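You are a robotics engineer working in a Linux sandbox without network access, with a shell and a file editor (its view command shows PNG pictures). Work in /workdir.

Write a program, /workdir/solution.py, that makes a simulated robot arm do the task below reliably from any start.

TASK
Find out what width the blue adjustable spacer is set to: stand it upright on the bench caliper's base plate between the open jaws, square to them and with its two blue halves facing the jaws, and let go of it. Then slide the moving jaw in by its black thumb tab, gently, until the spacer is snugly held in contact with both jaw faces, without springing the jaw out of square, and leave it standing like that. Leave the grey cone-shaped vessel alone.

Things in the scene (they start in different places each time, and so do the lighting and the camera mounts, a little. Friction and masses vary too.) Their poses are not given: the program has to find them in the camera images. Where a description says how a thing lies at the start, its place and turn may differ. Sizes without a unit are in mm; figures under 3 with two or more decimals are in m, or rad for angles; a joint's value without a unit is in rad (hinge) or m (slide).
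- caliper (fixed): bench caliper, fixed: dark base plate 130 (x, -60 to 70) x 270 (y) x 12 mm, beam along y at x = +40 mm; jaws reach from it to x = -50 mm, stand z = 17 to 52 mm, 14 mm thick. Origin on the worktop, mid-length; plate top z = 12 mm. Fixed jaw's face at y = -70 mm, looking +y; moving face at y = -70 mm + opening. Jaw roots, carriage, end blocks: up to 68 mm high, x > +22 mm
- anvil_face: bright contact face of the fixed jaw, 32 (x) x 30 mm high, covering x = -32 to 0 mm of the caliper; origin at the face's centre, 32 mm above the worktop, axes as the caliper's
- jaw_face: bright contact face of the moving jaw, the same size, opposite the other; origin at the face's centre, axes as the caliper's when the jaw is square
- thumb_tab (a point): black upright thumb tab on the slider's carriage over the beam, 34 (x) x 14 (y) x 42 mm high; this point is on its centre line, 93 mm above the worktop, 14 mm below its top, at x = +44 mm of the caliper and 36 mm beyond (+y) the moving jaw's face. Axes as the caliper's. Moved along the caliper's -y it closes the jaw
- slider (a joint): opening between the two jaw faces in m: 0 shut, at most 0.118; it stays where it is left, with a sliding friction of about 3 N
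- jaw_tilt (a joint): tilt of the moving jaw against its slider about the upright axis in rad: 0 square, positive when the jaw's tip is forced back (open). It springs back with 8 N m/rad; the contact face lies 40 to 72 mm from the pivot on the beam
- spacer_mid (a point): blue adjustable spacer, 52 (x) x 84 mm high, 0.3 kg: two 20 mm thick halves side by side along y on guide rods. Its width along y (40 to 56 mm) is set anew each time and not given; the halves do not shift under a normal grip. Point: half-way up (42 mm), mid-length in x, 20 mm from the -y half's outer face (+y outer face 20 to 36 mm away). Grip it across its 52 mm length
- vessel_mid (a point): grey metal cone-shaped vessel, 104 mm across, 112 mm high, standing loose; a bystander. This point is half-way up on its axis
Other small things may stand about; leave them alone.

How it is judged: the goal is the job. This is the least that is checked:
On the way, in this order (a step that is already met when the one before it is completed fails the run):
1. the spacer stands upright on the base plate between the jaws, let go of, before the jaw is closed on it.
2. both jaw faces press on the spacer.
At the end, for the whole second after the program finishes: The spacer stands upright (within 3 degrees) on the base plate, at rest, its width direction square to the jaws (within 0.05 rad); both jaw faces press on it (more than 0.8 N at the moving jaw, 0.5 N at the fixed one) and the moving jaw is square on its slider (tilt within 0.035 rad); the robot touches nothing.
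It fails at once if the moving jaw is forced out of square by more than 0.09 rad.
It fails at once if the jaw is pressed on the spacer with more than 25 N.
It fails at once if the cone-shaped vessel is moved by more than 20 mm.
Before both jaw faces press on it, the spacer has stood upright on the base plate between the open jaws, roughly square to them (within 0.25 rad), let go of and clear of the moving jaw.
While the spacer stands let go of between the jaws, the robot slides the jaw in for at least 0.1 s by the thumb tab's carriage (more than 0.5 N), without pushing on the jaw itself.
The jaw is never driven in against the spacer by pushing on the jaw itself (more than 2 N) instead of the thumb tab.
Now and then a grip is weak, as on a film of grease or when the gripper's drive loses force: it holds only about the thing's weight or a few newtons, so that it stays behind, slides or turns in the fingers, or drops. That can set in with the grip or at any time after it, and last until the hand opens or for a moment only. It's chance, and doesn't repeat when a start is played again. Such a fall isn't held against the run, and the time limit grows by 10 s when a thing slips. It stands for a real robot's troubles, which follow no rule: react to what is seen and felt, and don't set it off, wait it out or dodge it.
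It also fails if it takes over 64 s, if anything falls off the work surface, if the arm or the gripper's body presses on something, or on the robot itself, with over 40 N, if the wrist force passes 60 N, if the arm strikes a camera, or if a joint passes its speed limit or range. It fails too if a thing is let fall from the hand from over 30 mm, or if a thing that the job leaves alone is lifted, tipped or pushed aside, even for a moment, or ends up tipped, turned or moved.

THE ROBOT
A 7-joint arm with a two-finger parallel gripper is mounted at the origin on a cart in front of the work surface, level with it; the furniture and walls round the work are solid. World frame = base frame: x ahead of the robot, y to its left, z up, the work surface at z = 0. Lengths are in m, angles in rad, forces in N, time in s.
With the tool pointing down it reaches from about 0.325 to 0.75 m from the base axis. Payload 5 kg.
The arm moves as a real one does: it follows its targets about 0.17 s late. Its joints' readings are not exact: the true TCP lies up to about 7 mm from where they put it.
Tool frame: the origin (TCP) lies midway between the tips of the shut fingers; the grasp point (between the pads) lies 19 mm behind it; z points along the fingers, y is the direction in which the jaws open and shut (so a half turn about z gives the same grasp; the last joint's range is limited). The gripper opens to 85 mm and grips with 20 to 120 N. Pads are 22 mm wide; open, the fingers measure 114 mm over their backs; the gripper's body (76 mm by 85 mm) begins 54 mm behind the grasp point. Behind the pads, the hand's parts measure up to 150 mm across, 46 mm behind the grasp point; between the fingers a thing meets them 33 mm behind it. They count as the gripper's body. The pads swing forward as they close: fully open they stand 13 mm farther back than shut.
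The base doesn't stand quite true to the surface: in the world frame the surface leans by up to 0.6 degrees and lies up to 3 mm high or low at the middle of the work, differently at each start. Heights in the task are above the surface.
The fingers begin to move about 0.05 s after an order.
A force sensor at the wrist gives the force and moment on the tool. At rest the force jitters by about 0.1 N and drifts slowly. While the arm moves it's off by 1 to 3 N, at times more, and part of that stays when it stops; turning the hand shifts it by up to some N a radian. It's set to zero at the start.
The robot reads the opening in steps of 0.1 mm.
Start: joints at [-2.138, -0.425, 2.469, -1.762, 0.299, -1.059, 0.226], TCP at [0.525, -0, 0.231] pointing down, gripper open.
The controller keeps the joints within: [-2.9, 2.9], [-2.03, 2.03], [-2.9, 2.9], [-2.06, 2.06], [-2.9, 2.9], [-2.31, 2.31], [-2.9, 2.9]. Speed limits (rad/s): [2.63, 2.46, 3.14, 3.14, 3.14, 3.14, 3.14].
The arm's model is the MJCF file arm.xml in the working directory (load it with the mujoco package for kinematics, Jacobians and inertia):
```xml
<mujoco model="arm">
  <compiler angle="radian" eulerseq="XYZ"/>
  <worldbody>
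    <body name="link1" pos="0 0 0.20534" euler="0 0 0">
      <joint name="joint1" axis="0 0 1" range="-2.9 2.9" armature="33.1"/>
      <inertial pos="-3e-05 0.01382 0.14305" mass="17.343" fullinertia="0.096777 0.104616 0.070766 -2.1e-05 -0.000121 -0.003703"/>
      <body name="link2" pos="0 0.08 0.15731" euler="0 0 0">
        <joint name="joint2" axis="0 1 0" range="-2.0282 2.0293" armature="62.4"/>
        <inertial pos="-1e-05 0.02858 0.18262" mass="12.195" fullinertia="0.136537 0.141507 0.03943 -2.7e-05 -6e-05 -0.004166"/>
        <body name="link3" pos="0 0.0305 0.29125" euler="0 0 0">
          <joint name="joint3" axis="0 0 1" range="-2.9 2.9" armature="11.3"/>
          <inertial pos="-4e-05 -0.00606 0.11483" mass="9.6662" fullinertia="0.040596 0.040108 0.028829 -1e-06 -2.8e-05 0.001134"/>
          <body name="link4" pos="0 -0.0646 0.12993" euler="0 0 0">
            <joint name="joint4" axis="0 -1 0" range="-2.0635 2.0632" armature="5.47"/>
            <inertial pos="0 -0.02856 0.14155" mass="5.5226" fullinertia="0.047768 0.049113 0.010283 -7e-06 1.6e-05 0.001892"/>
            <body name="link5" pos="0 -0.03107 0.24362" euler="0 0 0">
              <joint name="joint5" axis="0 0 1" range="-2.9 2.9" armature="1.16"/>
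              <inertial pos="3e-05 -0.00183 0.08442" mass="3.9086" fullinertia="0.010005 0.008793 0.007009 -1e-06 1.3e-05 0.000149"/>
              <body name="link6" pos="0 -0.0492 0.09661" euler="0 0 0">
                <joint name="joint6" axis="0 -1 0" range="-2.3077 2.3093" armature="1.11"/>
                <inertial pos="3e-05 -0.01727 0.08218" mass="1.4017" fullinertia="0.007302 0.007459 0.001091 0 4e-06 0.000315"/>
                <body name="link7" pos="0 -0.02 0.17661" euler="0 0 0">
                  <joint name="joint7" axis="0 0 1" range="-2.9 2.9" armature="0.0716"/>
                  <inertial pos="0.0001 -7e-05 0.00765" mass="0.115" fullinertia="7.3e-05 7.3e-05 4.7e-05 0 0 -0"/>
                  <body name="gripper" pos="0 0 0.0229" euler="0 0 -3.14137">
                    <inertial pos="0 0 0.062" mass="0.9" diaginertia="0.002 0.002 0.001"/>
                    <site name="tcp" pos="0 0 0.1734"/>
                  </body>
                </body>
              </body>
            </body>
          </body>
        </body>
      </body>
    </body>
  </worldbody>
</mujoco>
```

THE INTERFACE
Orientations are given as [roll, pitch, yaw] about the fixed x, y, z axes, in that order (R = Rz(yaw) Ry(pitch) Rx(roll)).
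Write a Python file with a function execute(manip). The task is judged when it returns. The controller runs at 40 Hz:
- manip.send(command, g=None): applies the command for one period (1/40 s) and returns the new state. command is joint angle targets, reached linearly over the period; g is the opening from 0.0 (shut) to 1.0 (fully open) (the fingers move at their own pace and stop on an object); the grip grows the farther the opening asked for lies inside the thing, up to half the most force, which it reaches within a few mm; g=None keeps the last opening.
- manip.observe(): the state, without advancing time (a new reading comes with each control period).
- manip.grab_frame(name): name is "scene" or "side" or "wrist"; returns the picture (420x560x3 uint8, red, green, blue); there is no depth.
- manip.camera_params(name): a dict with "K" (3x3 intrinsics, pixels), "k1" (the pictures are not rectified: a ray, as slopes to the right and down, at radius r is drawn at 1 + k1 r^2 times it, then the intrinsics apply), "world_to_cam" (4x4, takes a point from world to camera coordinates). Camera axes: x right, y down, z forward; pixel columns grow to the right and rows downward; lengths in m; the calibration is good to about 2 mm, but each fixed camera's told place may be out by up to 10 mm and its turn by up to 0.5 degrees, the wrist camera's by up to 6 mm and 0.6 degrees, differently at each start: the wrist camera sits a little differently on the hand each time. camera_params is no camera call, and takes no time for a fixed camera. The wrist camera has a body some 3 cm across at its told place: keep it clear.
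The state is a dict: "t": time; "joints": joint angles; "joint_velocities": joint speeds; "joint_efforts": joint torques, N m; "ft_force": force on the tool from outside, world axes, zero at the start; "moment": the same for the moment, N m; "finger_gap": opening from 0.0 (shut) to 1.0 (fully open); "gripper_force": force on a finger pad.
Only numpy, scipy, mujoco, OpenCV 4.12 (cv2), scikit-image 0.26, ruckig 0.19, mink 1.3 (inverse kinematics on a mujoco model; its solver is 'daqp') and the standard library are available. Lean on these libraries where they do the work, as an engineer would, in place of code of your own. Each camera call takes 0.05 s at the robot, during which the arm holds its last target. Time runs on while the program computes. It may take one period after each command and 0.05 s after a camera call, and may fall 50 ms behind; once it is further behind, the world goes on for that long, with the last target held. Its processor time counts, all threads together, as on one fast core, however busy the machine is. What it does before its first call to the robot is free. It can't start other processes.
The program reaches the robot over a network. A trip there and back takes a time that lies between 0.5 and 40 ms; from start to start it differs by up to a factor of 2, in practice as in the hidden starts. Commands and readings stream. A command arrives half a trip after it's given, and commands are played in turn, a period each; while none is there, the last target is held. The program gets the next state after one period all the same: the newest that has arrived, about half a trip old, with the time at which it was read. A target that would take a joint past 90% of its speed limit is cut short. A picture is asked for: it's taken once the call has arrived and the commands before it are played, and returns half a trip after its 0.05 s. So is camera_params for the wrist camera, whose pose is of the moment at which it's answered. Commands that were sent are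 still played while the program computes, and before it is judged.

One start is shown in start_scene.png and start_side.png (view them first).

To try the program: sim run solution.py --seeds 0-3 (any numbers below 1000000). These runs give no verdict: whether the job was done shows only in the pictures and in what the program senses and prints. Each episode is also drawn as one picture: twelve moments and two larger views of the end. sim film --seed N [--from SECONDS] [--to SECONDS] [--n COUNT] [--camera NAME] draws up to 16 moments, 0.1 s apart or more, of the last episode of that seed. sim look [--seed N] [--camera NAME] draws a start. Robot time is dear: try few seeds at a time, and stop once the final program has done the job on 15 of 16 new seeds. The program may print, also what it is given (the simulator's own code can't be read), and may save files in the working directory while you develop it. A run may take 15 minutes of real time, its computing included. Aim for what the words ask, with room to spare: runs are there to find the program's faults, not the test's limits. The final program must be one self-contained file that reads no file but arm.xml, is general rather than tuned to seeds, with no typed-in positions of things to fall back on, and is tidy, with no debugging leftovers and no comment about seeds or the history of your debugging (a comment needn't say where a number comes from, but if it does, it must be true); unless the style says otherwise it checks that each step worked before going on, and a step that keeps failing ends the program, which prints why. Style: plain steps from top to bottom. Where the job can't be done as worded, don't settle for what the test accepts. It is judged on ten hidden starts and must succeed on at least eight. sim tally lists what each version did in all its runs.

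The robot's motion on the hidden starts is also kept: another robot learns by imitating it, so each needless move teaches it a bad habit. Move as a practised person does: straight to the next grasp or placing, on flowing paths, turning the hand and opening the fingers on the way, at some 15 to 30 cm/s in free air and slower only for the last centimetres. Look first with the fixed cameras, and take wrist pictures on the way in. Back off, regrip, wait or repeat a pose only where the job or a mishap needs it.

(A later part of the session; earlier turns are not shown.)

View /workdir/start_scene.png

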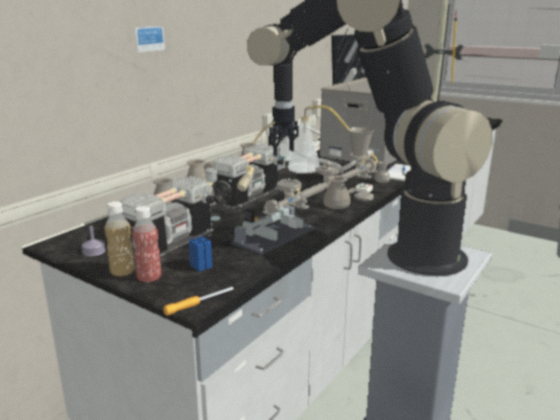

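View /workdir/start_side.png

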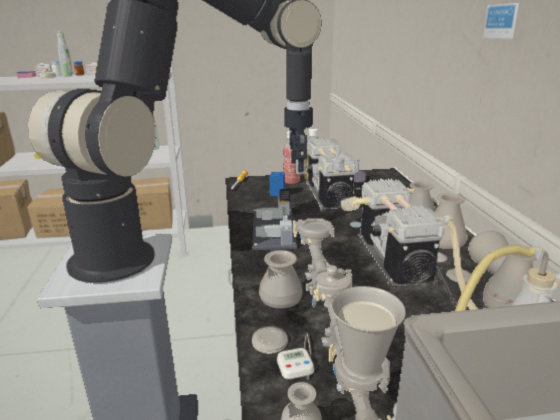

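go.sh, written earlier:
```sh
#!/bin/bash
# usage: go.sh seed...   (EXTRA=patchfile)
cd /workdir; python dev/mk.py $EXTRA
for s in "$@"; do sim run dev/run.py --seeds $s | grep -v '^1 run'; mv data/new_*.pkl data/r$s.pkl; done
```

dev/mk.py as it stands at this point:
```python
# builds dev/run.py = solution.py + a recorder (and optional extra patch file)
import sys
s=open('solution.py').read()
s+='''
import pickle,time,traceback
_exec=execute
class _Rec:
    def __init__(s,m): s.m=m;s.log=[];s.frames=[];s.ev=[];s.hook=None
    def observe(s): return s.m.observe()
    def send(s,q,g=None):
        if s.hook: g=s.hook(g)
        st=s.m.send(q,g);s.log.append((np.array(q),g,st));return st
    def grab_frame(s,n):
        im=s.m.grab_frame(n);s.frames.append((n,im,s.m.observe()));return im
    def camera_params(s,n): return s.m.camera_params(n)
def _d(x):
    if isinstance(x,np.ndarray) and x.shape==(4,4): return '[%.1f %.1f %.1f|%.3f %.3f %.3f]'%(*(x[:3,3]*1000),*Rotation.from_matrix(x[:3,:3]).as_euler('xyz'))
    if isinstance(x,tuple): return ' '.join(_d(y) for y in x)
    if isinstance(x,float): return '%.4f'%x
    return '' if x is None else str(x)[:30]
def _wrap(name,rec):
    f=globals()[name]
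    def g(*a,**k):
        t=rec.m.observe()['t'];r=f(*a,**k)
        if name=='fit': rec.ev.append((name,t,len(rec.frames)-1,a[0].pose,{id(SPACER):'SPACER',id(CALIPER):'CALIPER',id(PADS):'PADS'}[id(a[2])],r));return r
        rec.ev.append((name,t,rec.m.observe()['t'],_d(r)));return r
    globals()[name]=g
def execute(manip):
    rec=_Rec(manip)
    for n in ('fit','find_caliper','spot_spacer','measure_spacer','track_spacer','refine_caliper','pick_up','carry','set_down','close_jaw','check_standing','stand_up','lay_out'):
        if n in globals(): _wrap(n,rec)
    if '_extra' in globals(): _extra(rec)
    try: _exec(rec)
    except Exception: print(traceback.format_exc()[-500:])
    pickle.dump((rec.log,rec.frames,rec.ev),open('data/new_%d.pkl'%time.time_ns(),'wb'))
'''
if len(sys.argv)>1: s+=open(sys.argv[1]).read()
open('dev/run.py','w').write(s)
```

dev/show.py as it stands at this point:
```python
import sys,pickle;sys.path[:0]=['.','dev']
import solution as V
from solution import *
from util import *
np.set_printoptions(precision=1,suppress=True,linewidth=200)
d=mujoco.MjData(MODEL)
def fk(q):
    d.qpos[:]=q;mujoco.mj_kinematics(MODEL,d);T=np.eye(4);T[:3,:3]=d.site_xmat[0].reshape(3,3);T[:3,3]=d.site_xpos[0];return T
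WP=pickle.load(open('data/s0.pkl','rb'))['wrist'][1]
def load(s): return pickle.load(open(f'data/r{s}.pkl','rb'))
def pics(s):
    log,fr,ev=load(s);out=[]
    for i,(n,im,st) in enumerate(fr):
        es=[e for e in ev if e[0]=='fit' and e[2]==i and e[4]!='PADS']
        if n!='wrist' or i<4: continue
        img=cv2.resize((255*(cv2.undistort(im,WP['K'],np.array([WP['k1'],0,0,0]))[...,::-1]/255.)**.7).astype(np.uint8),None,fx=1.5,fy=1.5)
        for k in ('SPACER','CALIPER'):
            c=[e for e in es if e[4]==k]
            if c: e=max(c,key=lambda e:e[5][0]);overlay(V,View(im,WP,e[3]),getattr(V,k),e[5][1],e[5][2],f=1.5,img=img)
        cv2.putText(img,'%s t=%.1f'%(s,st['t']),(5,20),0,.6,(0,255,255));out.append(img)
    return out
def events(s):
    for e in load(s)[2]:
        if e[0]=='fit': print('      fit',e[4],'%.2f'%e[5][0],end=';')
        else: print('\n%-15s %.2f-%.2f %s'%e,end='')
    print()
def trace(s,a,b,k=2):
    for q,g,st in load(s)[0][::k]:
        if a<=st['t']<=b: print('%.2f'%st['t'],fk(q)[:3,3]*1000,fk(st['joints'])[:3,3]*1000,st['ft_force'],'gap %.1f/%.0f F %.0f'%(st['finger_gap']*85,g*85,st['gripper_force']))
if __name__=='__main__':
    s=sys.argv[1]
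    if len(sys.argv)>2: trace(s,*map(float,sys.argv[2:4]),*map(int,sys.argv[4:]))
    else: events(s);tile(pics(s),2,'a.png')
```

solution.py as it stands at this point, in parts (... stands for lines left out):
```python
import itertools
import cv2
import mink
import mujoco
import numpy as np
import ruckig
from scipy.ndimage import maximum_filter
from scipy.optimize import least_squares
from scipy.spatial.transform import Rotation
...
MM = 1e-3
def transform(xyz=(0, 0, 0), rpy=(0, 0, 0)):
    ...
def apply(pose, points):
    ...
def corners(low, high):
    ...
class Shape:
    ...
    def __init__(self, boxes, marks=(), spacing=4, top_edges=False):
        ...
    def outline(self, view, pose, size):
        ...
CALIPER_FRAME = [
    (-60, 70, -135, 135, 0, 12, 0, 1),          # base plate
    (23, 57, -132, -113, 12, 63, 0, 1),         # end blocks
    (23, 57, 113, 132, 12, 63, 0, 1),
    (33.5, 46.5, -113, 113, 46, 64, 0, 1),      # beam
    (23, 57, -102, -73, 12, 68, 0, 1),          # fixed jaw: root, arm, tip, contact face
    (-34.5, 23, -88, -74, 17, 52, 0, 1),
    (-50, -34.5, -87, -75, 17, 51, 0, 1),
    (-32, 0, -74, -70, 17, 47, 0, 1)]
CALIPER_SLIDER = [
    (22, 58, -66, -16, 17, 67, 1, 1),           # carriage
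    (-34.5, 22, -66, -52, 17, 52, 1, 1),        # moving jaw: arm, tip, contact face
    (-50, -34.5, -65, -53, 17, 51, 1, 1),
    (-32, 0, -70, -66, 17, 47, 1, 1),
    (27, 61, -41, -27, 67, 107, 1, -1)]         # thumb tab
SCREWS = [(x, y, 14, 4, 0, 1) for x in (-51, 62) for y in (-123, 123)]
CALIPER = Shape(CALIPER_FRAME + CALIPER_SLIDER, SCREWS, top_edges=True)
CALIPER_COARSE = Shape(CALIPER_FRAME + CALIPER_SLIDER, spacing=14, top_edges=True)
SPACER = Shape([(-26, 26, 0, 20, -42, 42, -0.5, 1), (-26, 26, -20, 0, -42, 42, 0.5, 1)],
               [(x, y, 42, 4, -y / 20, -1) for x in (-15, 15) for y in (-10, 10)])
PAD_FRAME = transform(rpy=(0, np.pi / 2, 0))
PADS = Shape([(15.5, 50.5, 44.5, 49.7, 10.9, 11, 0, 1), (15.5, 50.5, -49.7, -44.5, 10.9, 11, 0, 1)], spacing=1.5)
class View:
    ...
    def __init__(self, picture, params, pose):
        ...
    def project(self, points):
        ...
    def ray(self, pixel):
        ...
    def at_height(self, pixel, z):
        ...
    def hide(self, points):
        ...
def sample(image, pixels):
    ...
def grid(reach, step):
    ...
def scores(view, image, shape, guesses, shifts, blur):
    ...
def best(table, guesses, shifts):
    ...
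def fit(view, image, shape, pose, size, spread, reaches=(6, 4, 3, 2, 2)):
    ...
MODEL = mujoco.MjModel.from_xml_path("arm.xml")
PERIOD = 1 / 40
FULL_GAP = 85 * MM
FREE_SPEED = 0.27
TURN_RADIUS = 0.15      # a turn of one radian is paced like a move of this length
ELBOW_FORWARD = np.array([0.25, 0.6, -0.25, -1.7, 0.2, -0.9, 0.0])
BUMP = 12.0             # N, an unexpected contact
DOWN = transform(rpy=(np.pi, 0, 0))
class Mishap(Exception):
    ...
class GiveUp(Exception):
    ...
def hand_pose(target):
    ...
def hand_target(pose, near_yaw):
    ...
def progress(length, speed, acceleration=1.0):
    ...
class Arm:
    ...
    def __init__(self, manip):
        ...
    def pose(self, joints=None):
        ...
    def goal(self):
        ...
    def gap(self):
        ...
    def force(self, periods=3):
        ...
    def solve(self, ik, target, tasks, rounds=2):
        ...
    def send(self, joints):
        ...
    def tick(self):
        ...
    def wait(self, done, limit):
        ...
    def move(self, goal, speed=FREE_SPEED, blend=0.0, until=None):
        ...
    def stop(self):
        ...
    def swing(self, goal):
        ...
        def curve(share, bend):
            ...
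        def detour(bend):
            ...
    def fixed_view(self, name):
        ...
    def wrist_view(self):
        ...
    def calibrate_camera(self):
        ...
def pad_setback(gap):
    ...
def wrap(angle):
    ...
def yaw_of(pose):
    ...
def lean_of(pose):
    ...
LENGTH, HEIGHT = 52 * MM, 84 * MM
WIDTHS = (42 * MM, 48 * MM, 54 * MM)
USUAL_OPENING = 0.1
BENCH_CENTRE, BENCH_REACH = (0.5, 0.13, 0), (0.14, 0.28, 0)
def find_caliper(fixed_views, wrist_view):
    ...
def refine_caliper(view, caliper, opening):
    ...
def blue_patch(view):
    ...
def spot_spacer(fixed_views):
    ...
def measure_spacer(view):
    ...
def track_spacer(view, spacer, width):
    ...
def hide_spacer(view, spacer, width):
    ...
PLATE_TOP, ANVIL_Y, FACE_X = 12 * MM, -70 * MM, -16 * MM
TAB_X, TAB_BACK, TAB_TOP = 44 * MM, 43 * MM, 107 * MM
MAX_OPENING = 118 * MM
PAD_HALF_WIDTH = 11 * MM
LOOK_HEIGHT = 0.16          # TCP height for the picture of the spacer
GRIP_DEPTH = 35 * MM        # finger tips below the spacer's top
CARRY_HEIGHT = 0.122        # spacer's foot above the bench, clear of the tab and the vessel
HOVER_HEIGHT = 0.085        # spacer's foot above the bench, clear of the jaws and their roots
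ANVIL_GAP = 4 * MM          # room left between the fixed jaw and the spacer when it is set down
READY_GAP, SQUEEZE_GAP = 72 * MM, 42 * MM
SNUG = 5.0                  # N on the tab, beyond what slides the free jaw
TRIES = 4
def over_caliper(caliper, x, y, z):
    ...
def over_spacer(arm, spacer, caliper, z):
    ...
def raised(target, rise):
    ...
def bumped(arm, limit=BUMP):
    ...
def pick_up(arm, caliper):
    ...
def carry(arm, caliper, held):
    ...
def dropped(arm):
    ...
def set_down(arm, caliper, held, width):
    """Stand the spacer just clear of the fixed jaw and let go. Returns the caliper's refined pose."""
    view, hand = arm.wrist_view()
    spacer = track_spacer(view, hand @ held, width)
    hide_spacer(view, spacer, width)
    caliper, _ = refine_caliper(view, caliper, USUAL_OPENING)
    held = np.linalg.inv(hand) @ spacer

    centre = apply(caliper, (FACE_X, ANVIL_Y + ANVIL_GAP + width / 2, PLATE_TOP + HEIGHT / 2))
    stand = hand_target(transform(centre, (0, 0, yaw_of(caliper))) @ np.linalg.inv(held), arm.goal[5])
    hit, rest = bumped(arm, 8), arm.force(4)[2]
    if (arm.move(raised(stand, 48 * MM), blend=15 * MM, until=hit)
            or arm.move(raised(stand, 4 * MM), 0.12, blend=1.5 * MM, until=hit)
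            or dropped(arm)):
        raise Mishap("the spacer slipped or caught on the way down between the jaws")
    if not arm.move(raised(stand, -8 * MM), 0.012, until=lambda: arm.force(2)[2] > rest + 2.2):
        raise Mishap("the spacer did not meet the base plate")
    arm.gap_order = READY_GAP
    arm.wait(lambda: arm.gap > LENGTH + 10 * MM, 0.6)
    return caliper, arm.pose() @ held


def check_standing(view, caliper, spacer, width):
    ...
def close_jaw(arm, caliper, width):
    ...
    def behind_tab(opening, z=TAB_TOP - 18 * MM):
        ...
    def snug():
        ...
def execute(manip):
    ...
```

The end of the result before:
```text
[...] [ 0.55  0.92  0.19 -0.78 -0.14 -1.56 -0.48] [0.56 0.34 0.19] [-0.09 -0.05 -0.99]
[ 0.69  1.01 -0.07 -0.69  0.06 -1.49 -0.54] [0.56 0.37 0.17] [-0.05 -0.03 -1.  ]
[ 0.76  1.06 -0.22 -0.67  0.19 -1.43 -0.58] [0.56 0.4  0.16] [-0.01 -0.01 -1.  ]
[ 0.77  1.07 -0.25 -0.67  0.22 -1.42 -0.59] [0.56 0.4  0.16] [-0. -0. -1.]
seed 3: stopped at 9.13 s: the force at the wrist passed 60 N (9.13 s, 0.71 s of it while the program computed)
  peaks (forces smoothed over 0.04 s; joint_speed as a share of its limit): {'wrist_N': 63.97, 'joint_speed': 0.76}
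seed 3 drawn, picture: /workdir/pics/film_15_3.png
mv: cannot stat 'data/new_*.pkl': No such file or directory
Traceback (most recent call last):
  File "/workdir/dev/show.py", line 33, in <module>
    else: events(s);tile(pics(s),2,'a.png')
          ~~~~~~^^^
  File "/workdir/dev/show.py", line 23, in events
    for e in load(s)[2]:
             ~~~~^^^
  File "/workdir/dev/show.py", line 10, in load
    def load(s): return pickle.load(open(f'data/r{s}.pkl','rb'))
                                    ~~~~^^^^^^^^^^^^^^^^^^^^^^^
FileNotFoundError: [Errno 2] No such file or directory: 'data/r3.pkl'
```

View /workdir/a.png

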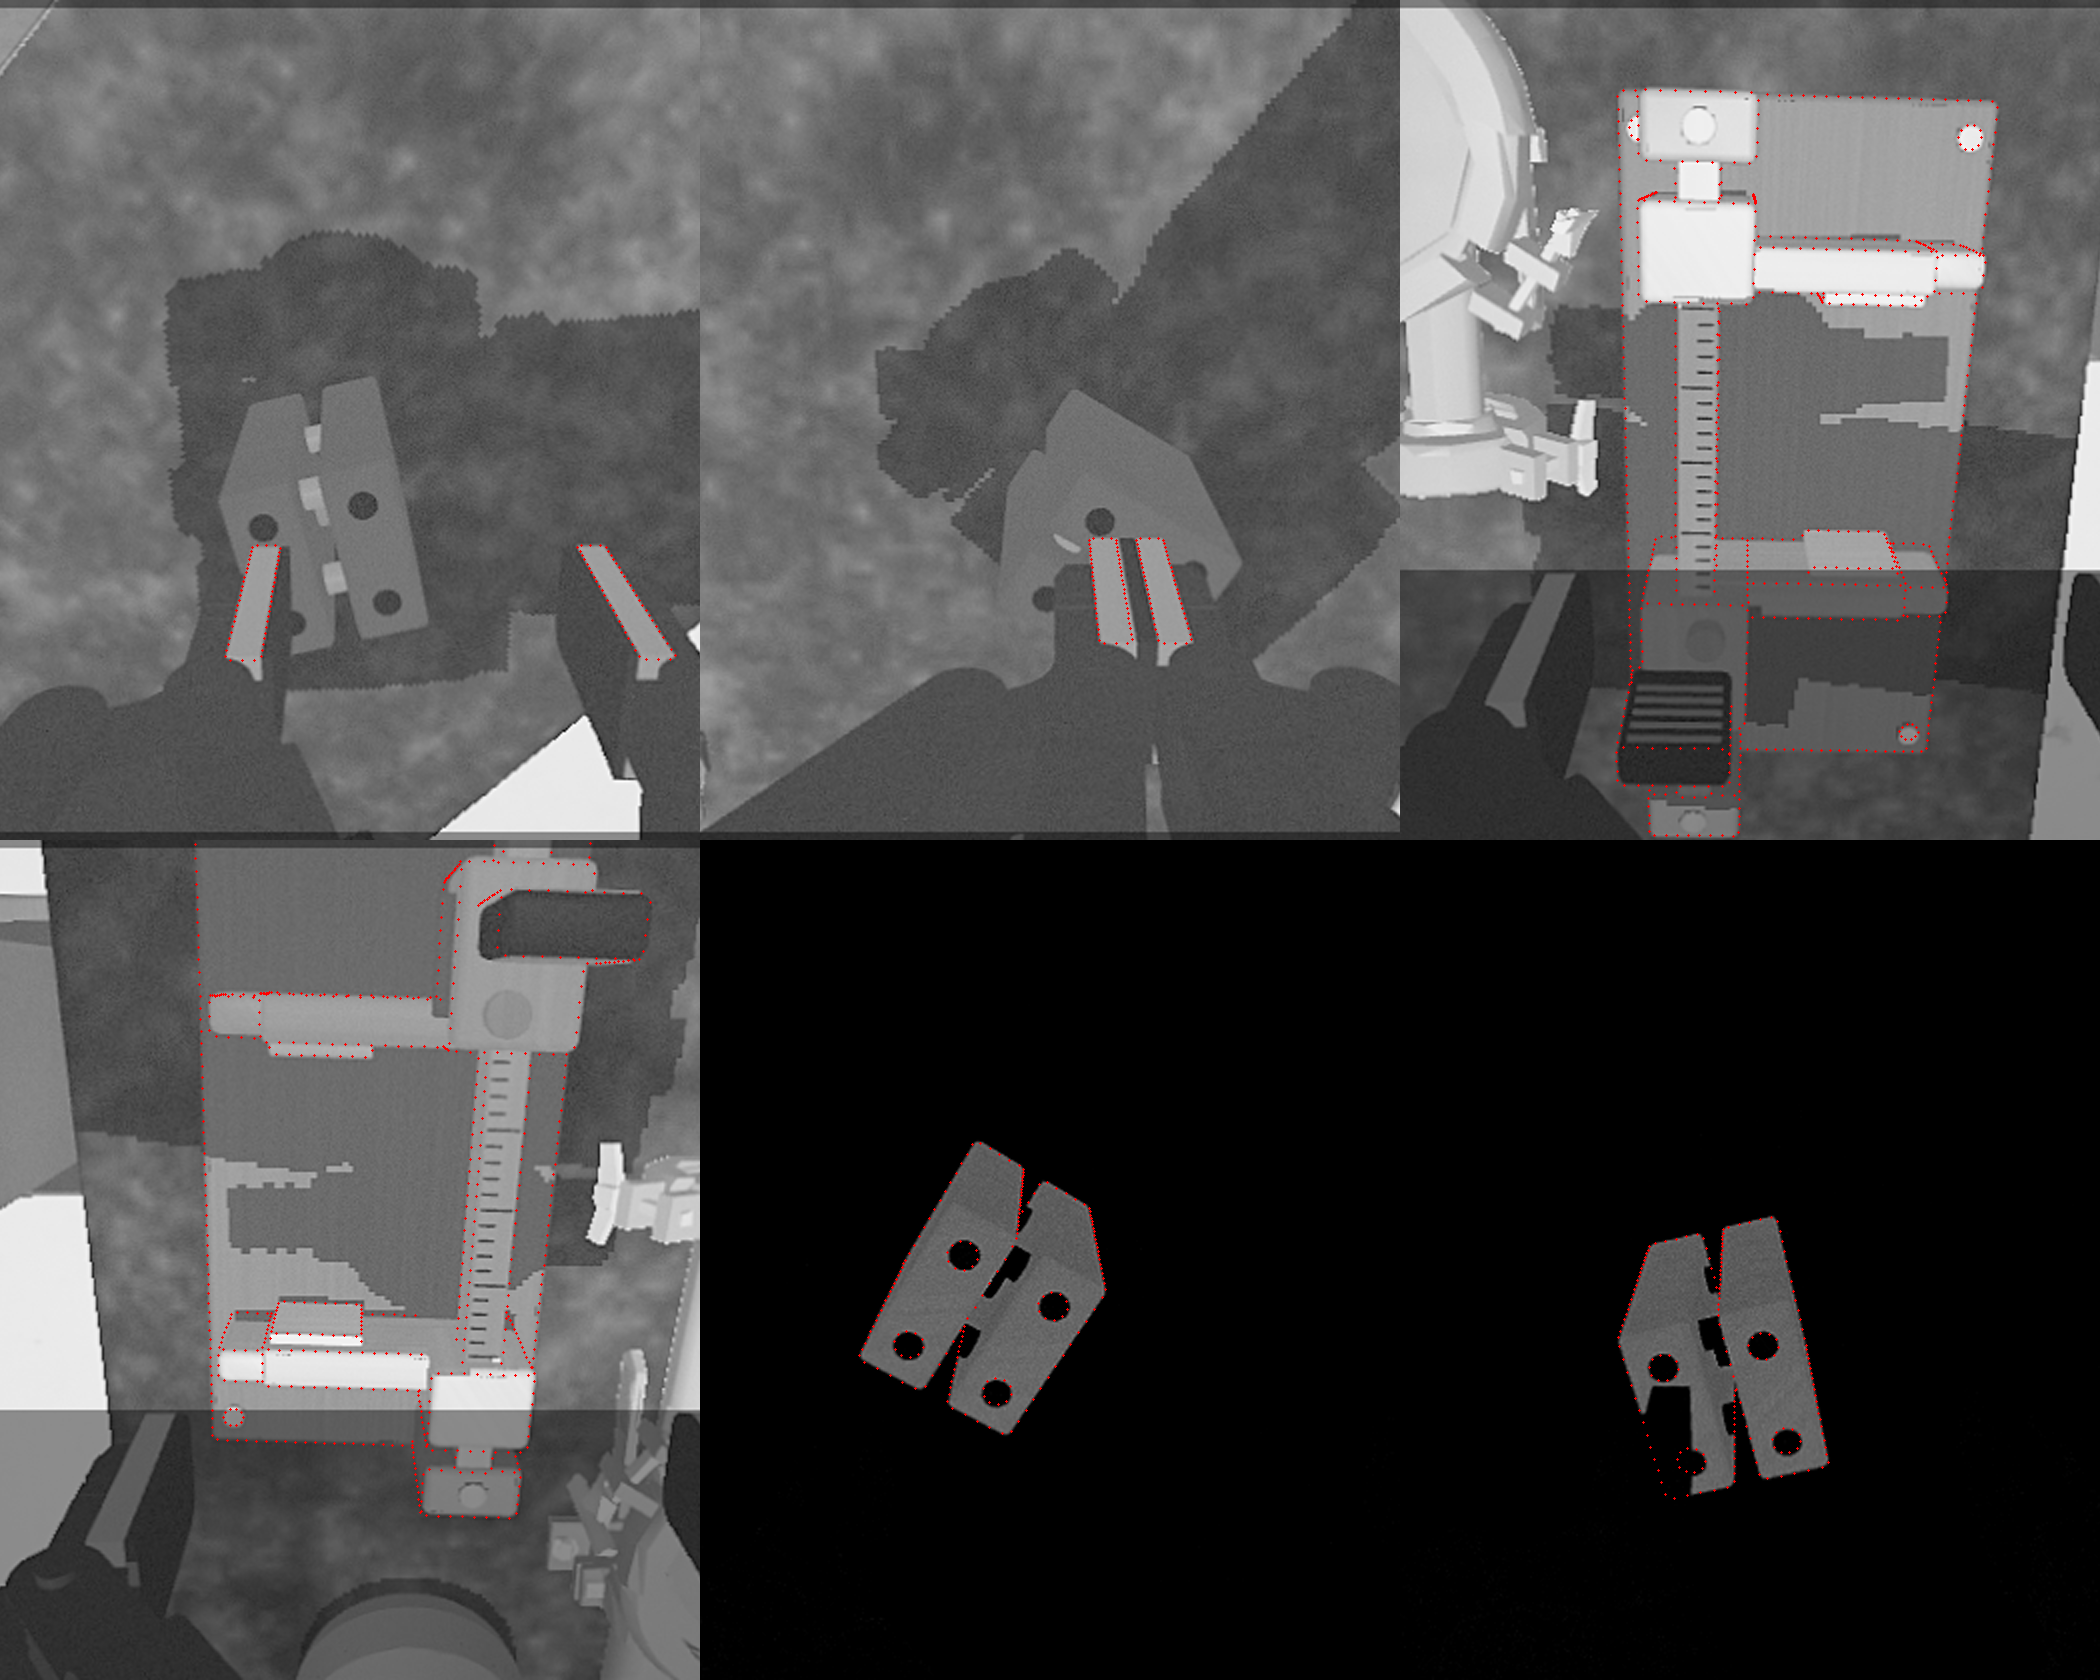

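```bash
cd /workdir; sim film --seed 3 --from 7.6 --to 9.2 --n 12 --camera wrist
```

View /workdir/pics/film_15_3.png

```text
picture: /workdir/pics/part_0_3.png
```

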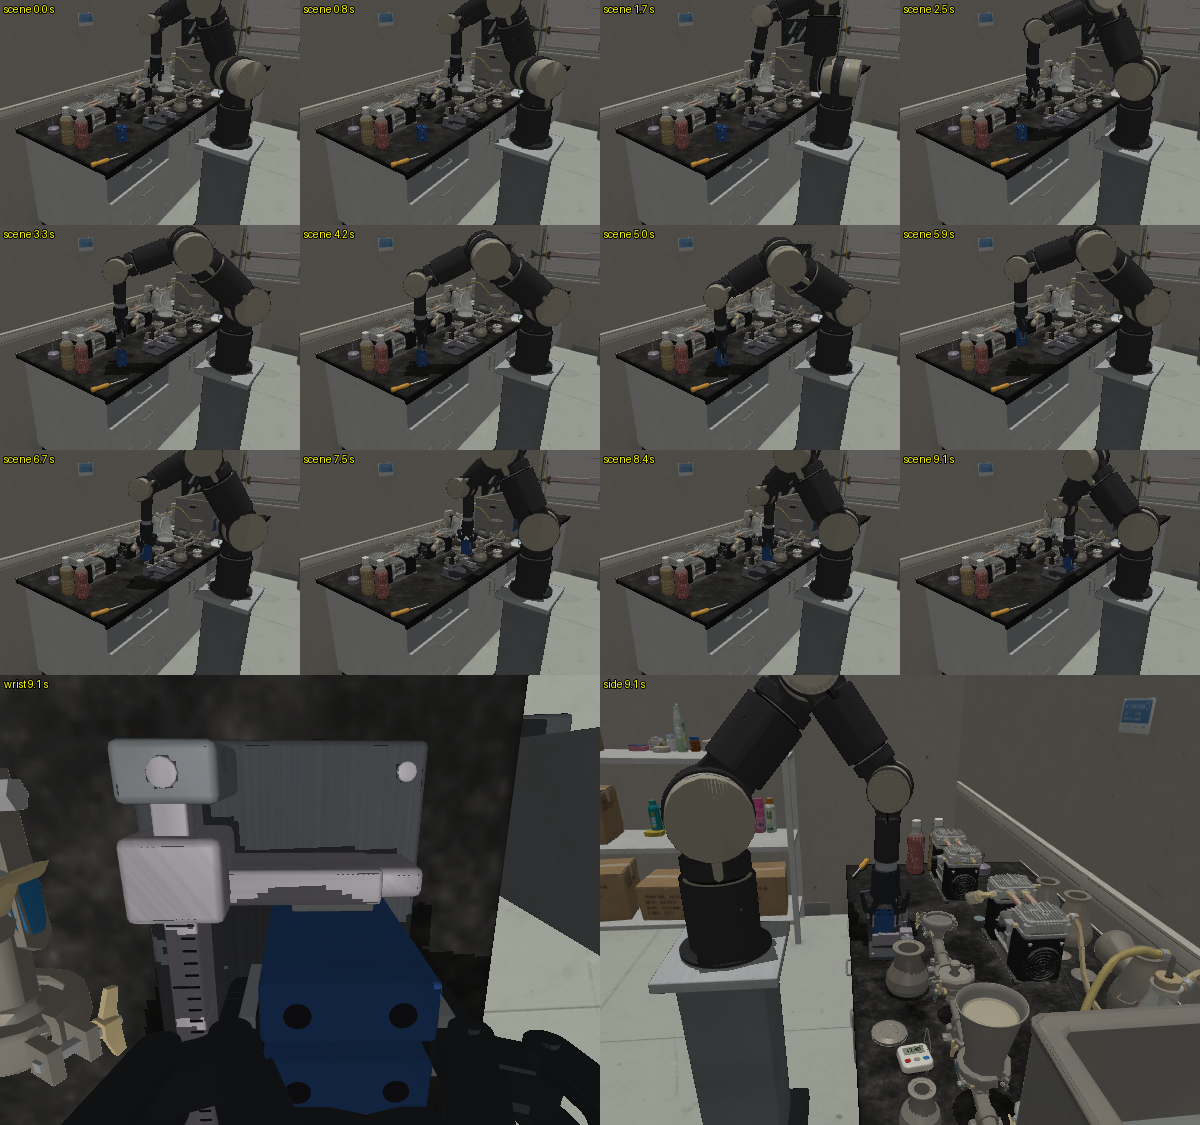

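```bash
cd /workdir; python - <<'E'
s=open('dev/mk.py').read()
s=s.replace("class _Rec:","""_f=open('data/new_%d.pkl'%time.time_ns(),'wb')
class _L(list):
    def __init__(s,k): s.k=k
    def append(s,x): list.append(s,0);pickle.dump((s.k,x),_f);_f.flush()
class _Rec:""").replace("s.log=[];s.frames=[];s.ev=[]","s.log=_L(0);s.frames=_L(1);s.ev=_L(2)")
s=s.replace("    pickle.dump((rec.log,rec.frames,rec.ev),open('data/new_%d.pkl'%time.time_ns(),'wb'))\n","")
open('dev/mk.py','w').write(s)
s=open('dev/show.py').read()
s=s.replace("def load(s): return pickle.load(open(f'data/r{s}.pkl','rb'))","""def load(s):
    o=([],[],[]);f=open(f'data/r{s}.pkl','rb')
    try:
        while 1: k,x=pickle.load(f);o[k].append(x)
    except Exception: return o""")
open('dev/show.py','w').write(s)
s=open('solution.py').read()
s=s.replace("raised(stand, 4 * MM), 0.12, blend=1.5 * MM","raised(stand, 9 * MM), 0.10, blend=1.5 * MM").replace("raised(stand, -8 * MM), 0.012","raised(stand, -8 * MM), 0.008")
open('solution.py','w').write(s)
E
dev/go.sh 3; python dev/show.py 3; python dev/show.py 3 4.6 11
```

View /workdir/a.png

```text
seed 3: ran (11.68 s, 0.61 s of it while the program computed)
  peaks (forces smoothed over 0.04 s; joint_speed as a share of its limit): {'wrist_N': 30.74, 'joint_speed': 0.76}
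  printed:
    "/workdir/dev/run.py", line 714, in execute
        try: _exec(rec)
             ~~~~~^^^^^
      File "/workdir/dev/run.py", line 675, in execute
        reached = close_jaw(arm, caliper, width)
      File "/workdir/dev/run.py", line 705, in g
        t=rec.m.observe()['t'];r=f(*a,**k)
                                 ~^^^^^^^^
      File "/workdir/dev/run.py", line 643, in close_jaw
        raise GiveUp("the fingers met something on the way to the thumb tab")
    program.GiveUp: the fingers met something on the way to the thumb tab
seed 3 drawn, picture: /workdir/pics/film_16_3.png
      fit PADS 0.88;
find_caliper    0.22-0.64 [448.0 32.5 0.0|0.000 0.000 0.000]
spot_spacer     0.64-0.64 [498.2 368.2 40.2|0.000 0.000 2.618]      fit SPACER 0.95;      fit SPACER 0.96;      fit SPACER 0.95;      fit SPACER 0.95;
measure_spacer  3.34-3.39 [488.3 377.6 35.0|-0.007 -0.000 2.584] 0.0475
pick_up         3.14-4.89 [-0.3 0.0 2.9|-3.141 0.000 -1.571] 0.0475
carry           4.89-7.67       fit SPACER 0.82;      fit SPACER 0.81;
track_spacer    7.82-7.82 [430.0 2.7 128.3|-0.015 0.006 0.004]      fit CALIPER 0.63;
refine_caliper  7.82-7.88 [444.7 37.2 -9.9|0.001 -0.003 -0.028] 0.0940
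set_down        7.67-9.80 [444.7 37.2 -9.9|0.001 -0.003 -0.028] [427.2 -4.7 47.4|-0.000 0.001 -0.028]      fit SPACER 0.65;      fit SPACER 0.64;
track_spacer    9.86-9.86 [427.0 -4.7 48.1|0.017 -0.016 -0.029]
check_standing  9.86-9.86 [427.0 -4.7 48.1|0.017 -0.016 -0.029]
4.64 [488.3 377.6  37.1] [487.1 376.   37.8] [-1.   0.6 -1.1] gap 72.1/42 F 0
4.69 [488.3 377.6  37.1] [486.9 375.8  35.5] [-0.5 -0.1 -1.2] gap 69.6/42 F 0
4.74 [488.3 377.6  37.1] [487. 376.  35.] [-0.7  0.  -1. ] gap 62.7/42 F 0
4.79 [488.3 377.6  37.1] [487.5 376.6  35.6] [-0.5 -0.  -0.7] gap 55.5/42 F 0
4.84 [488.3 377.6  37.1] [488.  377.2  36.7] [-0.7  1.6 -4.3] gap 51.1/42 F 64
4.89 [488.3 377.6  37.1] [488.4 377.8  37.9] [-0.5  0.7 -4. ] gap 51.1/42 F 64
4.94 [488.3 377.6  37.2] [488.8 378.2  38.7] [-0.7 -0.  -4.1] gap 51.1/42 F 64
4.99 [488.3 377.6  37.9] [489.  378.4  39.1] [-0.8  0.  -4.1] gap 51.1/42 F 64
5.04 [488.3 377.6  39.9] [488.9 378.4  39.1] [-0.7 -0.1 -4.4] gap 51.1/42 F 64
5.09 [488.3 377.6  43.8] [488.9 378.4  39.1] [-0.5 -0.1 -4.3] gap 51.1/42 F 64
5.14 [488.3 377.6  50. ] [488.5 378.2  39.2] [-0.1  0.2 -4.6] gap 51.1/42 F 64
5.19 [488.3 377.6  58.7] [487.4 377.3  40.1] [-0.5  0.4 -4.8] gap 51.1/42 F 64
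5.24 [488.3 377.6  69.6] [486.5 376.2  42.7] [-0.4 -0.7 -5. ] gap 51.1/42 F 64
5.29 [488.3 377.6  81.9] [486.1 375.6  47.8] [-0.2 -0.4 -6.2] gap 51.1/42 F 64
5.34 [488.3 377.6  95.2] [486.1 375.7  55.8] [-0.7 -0.3 -5.4] gap 51.1/42 F 64
5.39 [488.3 377.6 108.6] [486.4 376.2  66.4] [-0.2  0.  -4.6] gap 51.1/42 F 64
5.44 [488.3 377.6 121.9] [486.8 377.   78.9] [-0.1 -0.2 -4. ] gap 51.1/42 F 64
5.49 [488.3 377.6 134.2] [487.2 377.9  92.7] [ 0.1 -0.4 -5. ] gap 51.1/42 F 64
5.54 [488.2 377.5 145.1] [487.7 378.8 106.9] [ 0.4  0.1 -5.3] gap 51.1/42 F 64
5.59 [488.1 376.8 153.9] [488.1 379.5 120.9] [-0.2  0.1 -3.9] gap 51.1/42 F 64
5.64 [487.9 374.8 160.2] [488.4 380.  133.9] [-0.2 -0.2 -2.8] gap 51.1/42 F 64
5.69 [487.3 371.1 164.1] [488.6 380.  145.1] [-0.5  0.8 -2.1] gap 51.1/42 F 64
5.74 [486.4 365.1 166.1] [488.5 379.  154. ] [-0.6  1.2 -2. ] gap 51.1/42 F 64
5.79 [485.1 356.6 166.8] [488.2 376.8 160.1] [-0.2  0.7 -3.2] gap 51.1/42 F 64
5.84 [483.5 346.1 166.9] [487.6 372.9 163.7] [-0.5  1.1 -2.9] gap 51.1/42 F 64
5.89 [481.8 334.2 166.9] [485.9 366.4 165.1] [-1.   2.1 -2.9] gap 51.1/42 F 64
5.94 [479.8 321.4 166.9] [484.  357.9 165.2] [ 0.1  1.8 -3.8] gap 51.1/42 F 64
5.99 [477.9 308.3 166.9] [482.3 347.9 165. ] [-1.1  1.2 -4.2] gap 51.1/42 F 64
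6.04 [475.9 295.3 166.9] [480.5 336.6 165.1] [-0.8 -0.4 -3.3] gap 51.1/42 F 64
6.09 [474.  282.2 166.9] [478.8 324.5 165.7] [-0.5  0.  -4.2] gap 51.1/42 F 64
6.14 [472.  269.1 166.9] [477.3 312.1 166.7] [-0.4 -1.1 -3.8] gap 51.1/42 F 64
6.19 [470.  256.1 166.9] [475.8 299.4 167.8] [-0.1 -0.7 -3.6] gap 51.1/42 F 64
6.24 [468.1 243.  166.9] [474.3 286.6 168.6] [-1.3  0.8 -3.5] gap 51.1/42 F 64
6.29 [466.1 230.  166.9] [472.6 273.7 169.2] [-0.6  0.8 -3.8] gap 51.1/42 F 64
6.34 [464.2 216.9 166.9] [470.8 260.7 169.5] [-0.6  0.3 -4.6] gap 51.1/42 F 64
6.39 [462.2 203.8 166.9] [468.9 247.6 169.5] [ 0.   0.7 -4.8] gap 51.1/42 F 64
6.44 [460.2 190.8 166.9] [466.9 234.5 169.4] [ 0.  -0.1 -4.7] gap 51.1/42 F 64
6.49 [458.3 177.7 166.9] [465.  221.4 169.3] [-0.3 -0.3 -4.1] gap 51.1/42 F 64
6.54 [456.3 164.6 166.9] [463.  208.3 169.1] [-0.5 -0.2 -4.7] gap 51.1/42 F 64
6.59 [454.4 151.6 166.9] [461.1 195.2 169. ] [ 0.3  0.2 -2.7] gap 51.1/42 F 64
6.64 [452.4 138.5 166.9] [459.2 182.1 168.9] [ 0.4  0.9 -3.5] gap 51.1/42 F 64
6.69 [450.4 125.4 166.9] [457.2 169.1 168.9] [ 0.2  1.3 -4.5] gap 51.1/42 F 64
6.74 [448.5 112.4 166.9] [455.3 156.  168.9] [ 0.7  0.4 -4.1] gap 51.1/42 F 64
6.79 [446.5  99.3 166.9] [453.5 143.  168.9] [ 0.6  0.  -5.2] gap 51.1/42 F 64
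6.84 [444.6  86.3 166.9] [451.6 129.9 168.9] [-0.   0.2 -5.5] gap 51.1/42 F 64
6.89 [442.6  73.2 166.9] [449.7 116.8 168.9] [ 0.2 -0.6 -5.5] gap 51.1/42 F 64
6.94 [440.6  60.1 166.9] [447.8 103.8 168.9] [ 0.2  0.  -4.2] gap 51.1/42 F 64
6.99 [438.7  47.3 166.9] [445.9  90.7 168.9] [ 1.3 -0.3 -5.1] gap 51.1/42 F 64
7.04 [436.9  35.2 166.9] [444.   77.6 168.9] [ 0.5 -1.7 -4.4] gap 51.1/42 F 64
7.09 [435.3  24.5 166.8] [442.1  64.6 168.9] [ 1.3 -0.3 -3.9] gap 51.1/42 F 64
7.14 [434.   15.8 166.1] [440.3  52.  169. ] [ 1.2 -0.7 -5.6] gap 51.1/42 F 64
7.19 [433.1   9.5 164.1] [438.6  40.  169. ] [-0.  -1.7 -4.3] gap 51.1/42 F 64
7.24 [432.5   5.5 160.4] [437.2  29.1 168.8] [ 0.6 -1.4 -4.3] gap 51.1/42 F 64
7.29 [432.1   3.4 155.3] [436.2  19.9 168.1] [-0.6 -2.  -3.8] gap 51.1/42 F 64
7.34 [432.    2.6 149.5] [435.6  12.5 166.4] [-0.2 -2.6 -3.1] gap 51.1/42 F 64
7.39 [432.    2.5 143.6] [435.2   7.5 163.6] [-0.6 -1.9 -3.8] gap 51.1/42 F 64
7.44 [432.    2.5 138.2] [435.    4.7 159.4] [-0.4 -1.7 -3.4] gap 51.1/42 F 64
7.49 [432.    2.5 133.9] [434.6   3.5 153.9] [ 0.6 -1.5 -3.3] gap 51.1/42 F 64
7.54 [432.    2.5 131.3] [433.8   3.2 147.5] [ 0.7 -1.  -4. ] gap 51.1/42 F 64
7.59 [432.    2.5 130.2] [432.6   3.1 141. ] [ 0.  -0.5 -4.4] gap 51.1/42 F 64
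7.64 [432.    2.5 129.9] [431.3   2.9 135.3] [-0.2 -0.8 -4.7] gap 51.1/42 F 64
7.69 [432.    2.5 129.9] [430.3   2.7 131. ] [-0.4 -1.  -5.2] gap 51.1/42 F 64
7.74 [432.    2.5 129.9] [429.8   2.7 128.5] [-0.4 -1.  -5. ] gap 51.1/42 F 64
7.90 [432.    2.5 129.9] [431.6   3.3 129.4] [-0.4 -0.9 -3.7] gap 51.1/42 F 64
7.95 [432.    2.4 129.6] [432.3   3.4 130.5] [-0.  -0.6 -3.6] gap 51.1/42 F 64
8.00 [431.8   2.2 128.3] [432.8   3.4 131.4] [-0.3 -0.6 -3.8] gap 51.1/42 F 64
8.05 [431.5   1.7 125.6] [433.1   3.3 131.6] [ 0.  -0.8 -3.5] gap 51.1/42 F 64
8.10 [430.9   0.9 121.1] [433.3   3.2 131.1] [-0.  -0.7 -3.4] gap 51.1/42 F 64
8.15 [430.3  -0.1 115.6] [433.3   2.9 129.6] [-0.  -0.7 -3.4] gap 51.1/42 F 64
8.20 [429.6  -1.2 109.6] [433.1   2.5 126.8] [-0.5 -1.  -3.5] gap 51.1/42 F 64
8.25 [428.8  -2.3 103.7] [432.5   1.8 122.6] [-0.3 -0.1 -3.4] gap 51.1/42 F 64
8.30 [428.2  -3.3  98.4] [431.6   0.8 117.1] [-0.5 -0.4 -2.6] gap 51.1/42 F 64
8.35 [427.8  -4.   93.9] [430.3  -0.6 110.9] [ 0.4 -0.7 -3.5] gap 51.1/42 F 64
8.40 [427.5  -4.4  89.8] [428.9  -2.1 104.5] [-0.4 -2.  -3.8] gap 51.1/42 F 64
8.45 [427.4  -4.5  85.5] [427.5  -3.5  98.5] [-0.3 -1.  -4.3] gap 51.1/42 F 64
8.50 [427.4  -4.5  80.8] [426.6  -4.5  93.1] [-0.2 -1.  -4.2] gap 51.1/42 F 64
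8.55 [427.4  -4.5  75.8] [426.3  -5.1  88.4] [ 0.1 -1.  -4.5] gap 51.1/42 F 64
8.60 [427.4  -4.5  70.8] [426.5  -5.2  84.3] [ 0.1 -0.6 -3.9] gap 51.1/42 F 64
8.65 [427.4  -4.5  65.8] [427.   -5.   80.3] [ 0.2 -0.4 -3.6] gap 51.1/42 F 64
8.70 [427.4  -4.5  61. ] [427.5  -4.6  76.3] [-0.  -0.5 -3.7] gap 51.1/42 F 64
8.75 [427.4  -4.5  56.9] [427.9  -4.2  72. ] [-0.2 -0.3 -4. ] gap 51.1/42 F 64
8.80 [427.4  -4.5  54.2] [428.   -4.   67.4] [-0.3 -0.5 -3.9] gap 51.1/42 F 64
8.85 [427.4  -4.5  53. ] [427.7  -4.   62.7] [-0.1 -0.4 -4.4] gap 51.1/42 F 64
8.90 [427.4  -4.5  52.4] [427.1  -4.2  58.4] [ 0.1 -1.  -4.8] gap 51.1/42 F 64
8.95 [427.4  -4.5  52. ] [426.3  -4.5  54.9] [ 0.3 -0.7 -4.6] gap 51.1/42 F 64
9.00 [427.4  -4.5  51.6] [425.8  -4.8  52.6] [ 0.3 -1.  -4.7] gap 51.1/42 F 64
9.05 [427.4  -4.5  51.2] [425.8  -4.9  51.4] [-0.2 -0.4 -4.9] gap 51.1/42 F 64
9.10 [427.4  -4.5  50.8] [426.3  -4.8  51.1] [ 0.1 -0.5 -4.3] gap 51.1/42 F 64
9.15 [427.4  -4.5  50.4] [427.   -4.6  51.3] [ 0.  -0.9 -4. ] gap 51.1/42 F 64
9.20 [427.4  -4.5  50. ] [427.6  -4.4  51.6] [-0.2 -0.7 -4. ] gap 51.1/42 F 64
9.25 [427.4  -4.5  49.6] [428.1  -4.3  51.8] [-0.3 -0.7 -3.7] gap 51.1/42 F 64
9.30 [427.4  -4.5  49.2] [428.4  -4.2  51.7] [-0.3 -0.7 -3.7] gap 51.1/42 F 64
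9.35 [427.4  -4.5  48.8] [428.5  -4.1  51.5] [-0.5 -0.6 -3.9] gap 51.1/42 F 64
9.40 [427.4  -4.5  48.4] [428.4  -4.2  51. ] [-0.4 -0.8 -3.9] gap 51.1/42 F 64
9.45 [427.4  -4.5  48. ] [428.3  -4.2  50.4] [-0.4 -0.9 -3.7] gap 51.1/42 F 64
9.50 [427.4  -4.5  47.6] [428.   -4.3  49.6] [ 0.  -1.1 -3.6] gap 51.1/42 F 64
9.55 [427.4  -4.5  47.2] [427.7  -4.4  48.9] [-0.1 -0.9 -3.6] gap 51.1/42 F 64
9.60 [427.4  -4.5  46.8] [427.5  -4.5  48.2] [-0.2 -0.8 -3.8] gap 51.1/42 F 64
9.65 [427.4  -4.5  46.4] [427.3  -4.5  47.6] [-0.4 -1.  -0.3] gap 51.1/42 F 65
9.70 [427.3  -4.5  47.6] [427.3  -4.7  47.3] [-7.  -0.  56.4] gap 51.1/72 F 71
9.75 [427.3  -4.5  47.6] [427.2  -4.6  47. ] [ 0.1 -0.8  0.4] gap 57.0/72 F 0
9.80 [427.3  -4.5  47.6] [427.2  -4.6  47. ] [-0.1 -0.7 -0.3] gap 64.1/72 F 0
9.91 [427.3  -4.5  47.7] [427.2  -4.6  47. ] [-0.  -0.8 -0.2] gap 71.9/72 F 0
9.96 [427.3  -4.5  48.4] [427.3  -4.6  47.1] [-0.1 -0.8 -0.4] gap 72.1/72 F 0
10.01 [427.3  -4.5  50.4] [427.4  -4.6  47.3] [ 0.  -0.8 -0.3] gap 72.1/72 F 0
10.06 [427.3  -4.5  54.2] [427.3  -4.5  47.6] [ 0.  -0.3 -0.7] gap 72.1/72 F 0
10.11 [427.3  -4.5  60.1] [426.7  -4.7  48.4] [ 0.  -0.4 -0.9] gap 72.1/72 F 0
10.16 [427.3  -4.5  67.6] [425.8  -5.   50.2] [ 0.1 -0.9 -1.1] gap 72.1/72 F 0
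10.21 [427.3  -4.5  75.9] [424.9  -5.4  53.4] [-0.3 -0.8 -1.4] gap 72.1/72 F 0
10.26 [427.3  -4.5  84.5] [424.5  -5.7  58.5] [-0.1 -1.6 -1. ] gap 72.1/72 F 0
10.31 [427.3  -4.5  92.7] [424.9  -5.6  65.5] [-1.1 -1.3 -1. ] gap 72.1/72 F 0
10.36 [427.3  -4.5  99.9] [425.8  -5.4  73.9] [-0.6 -1.2 -1.1] gap 72.1/72 F 0
```

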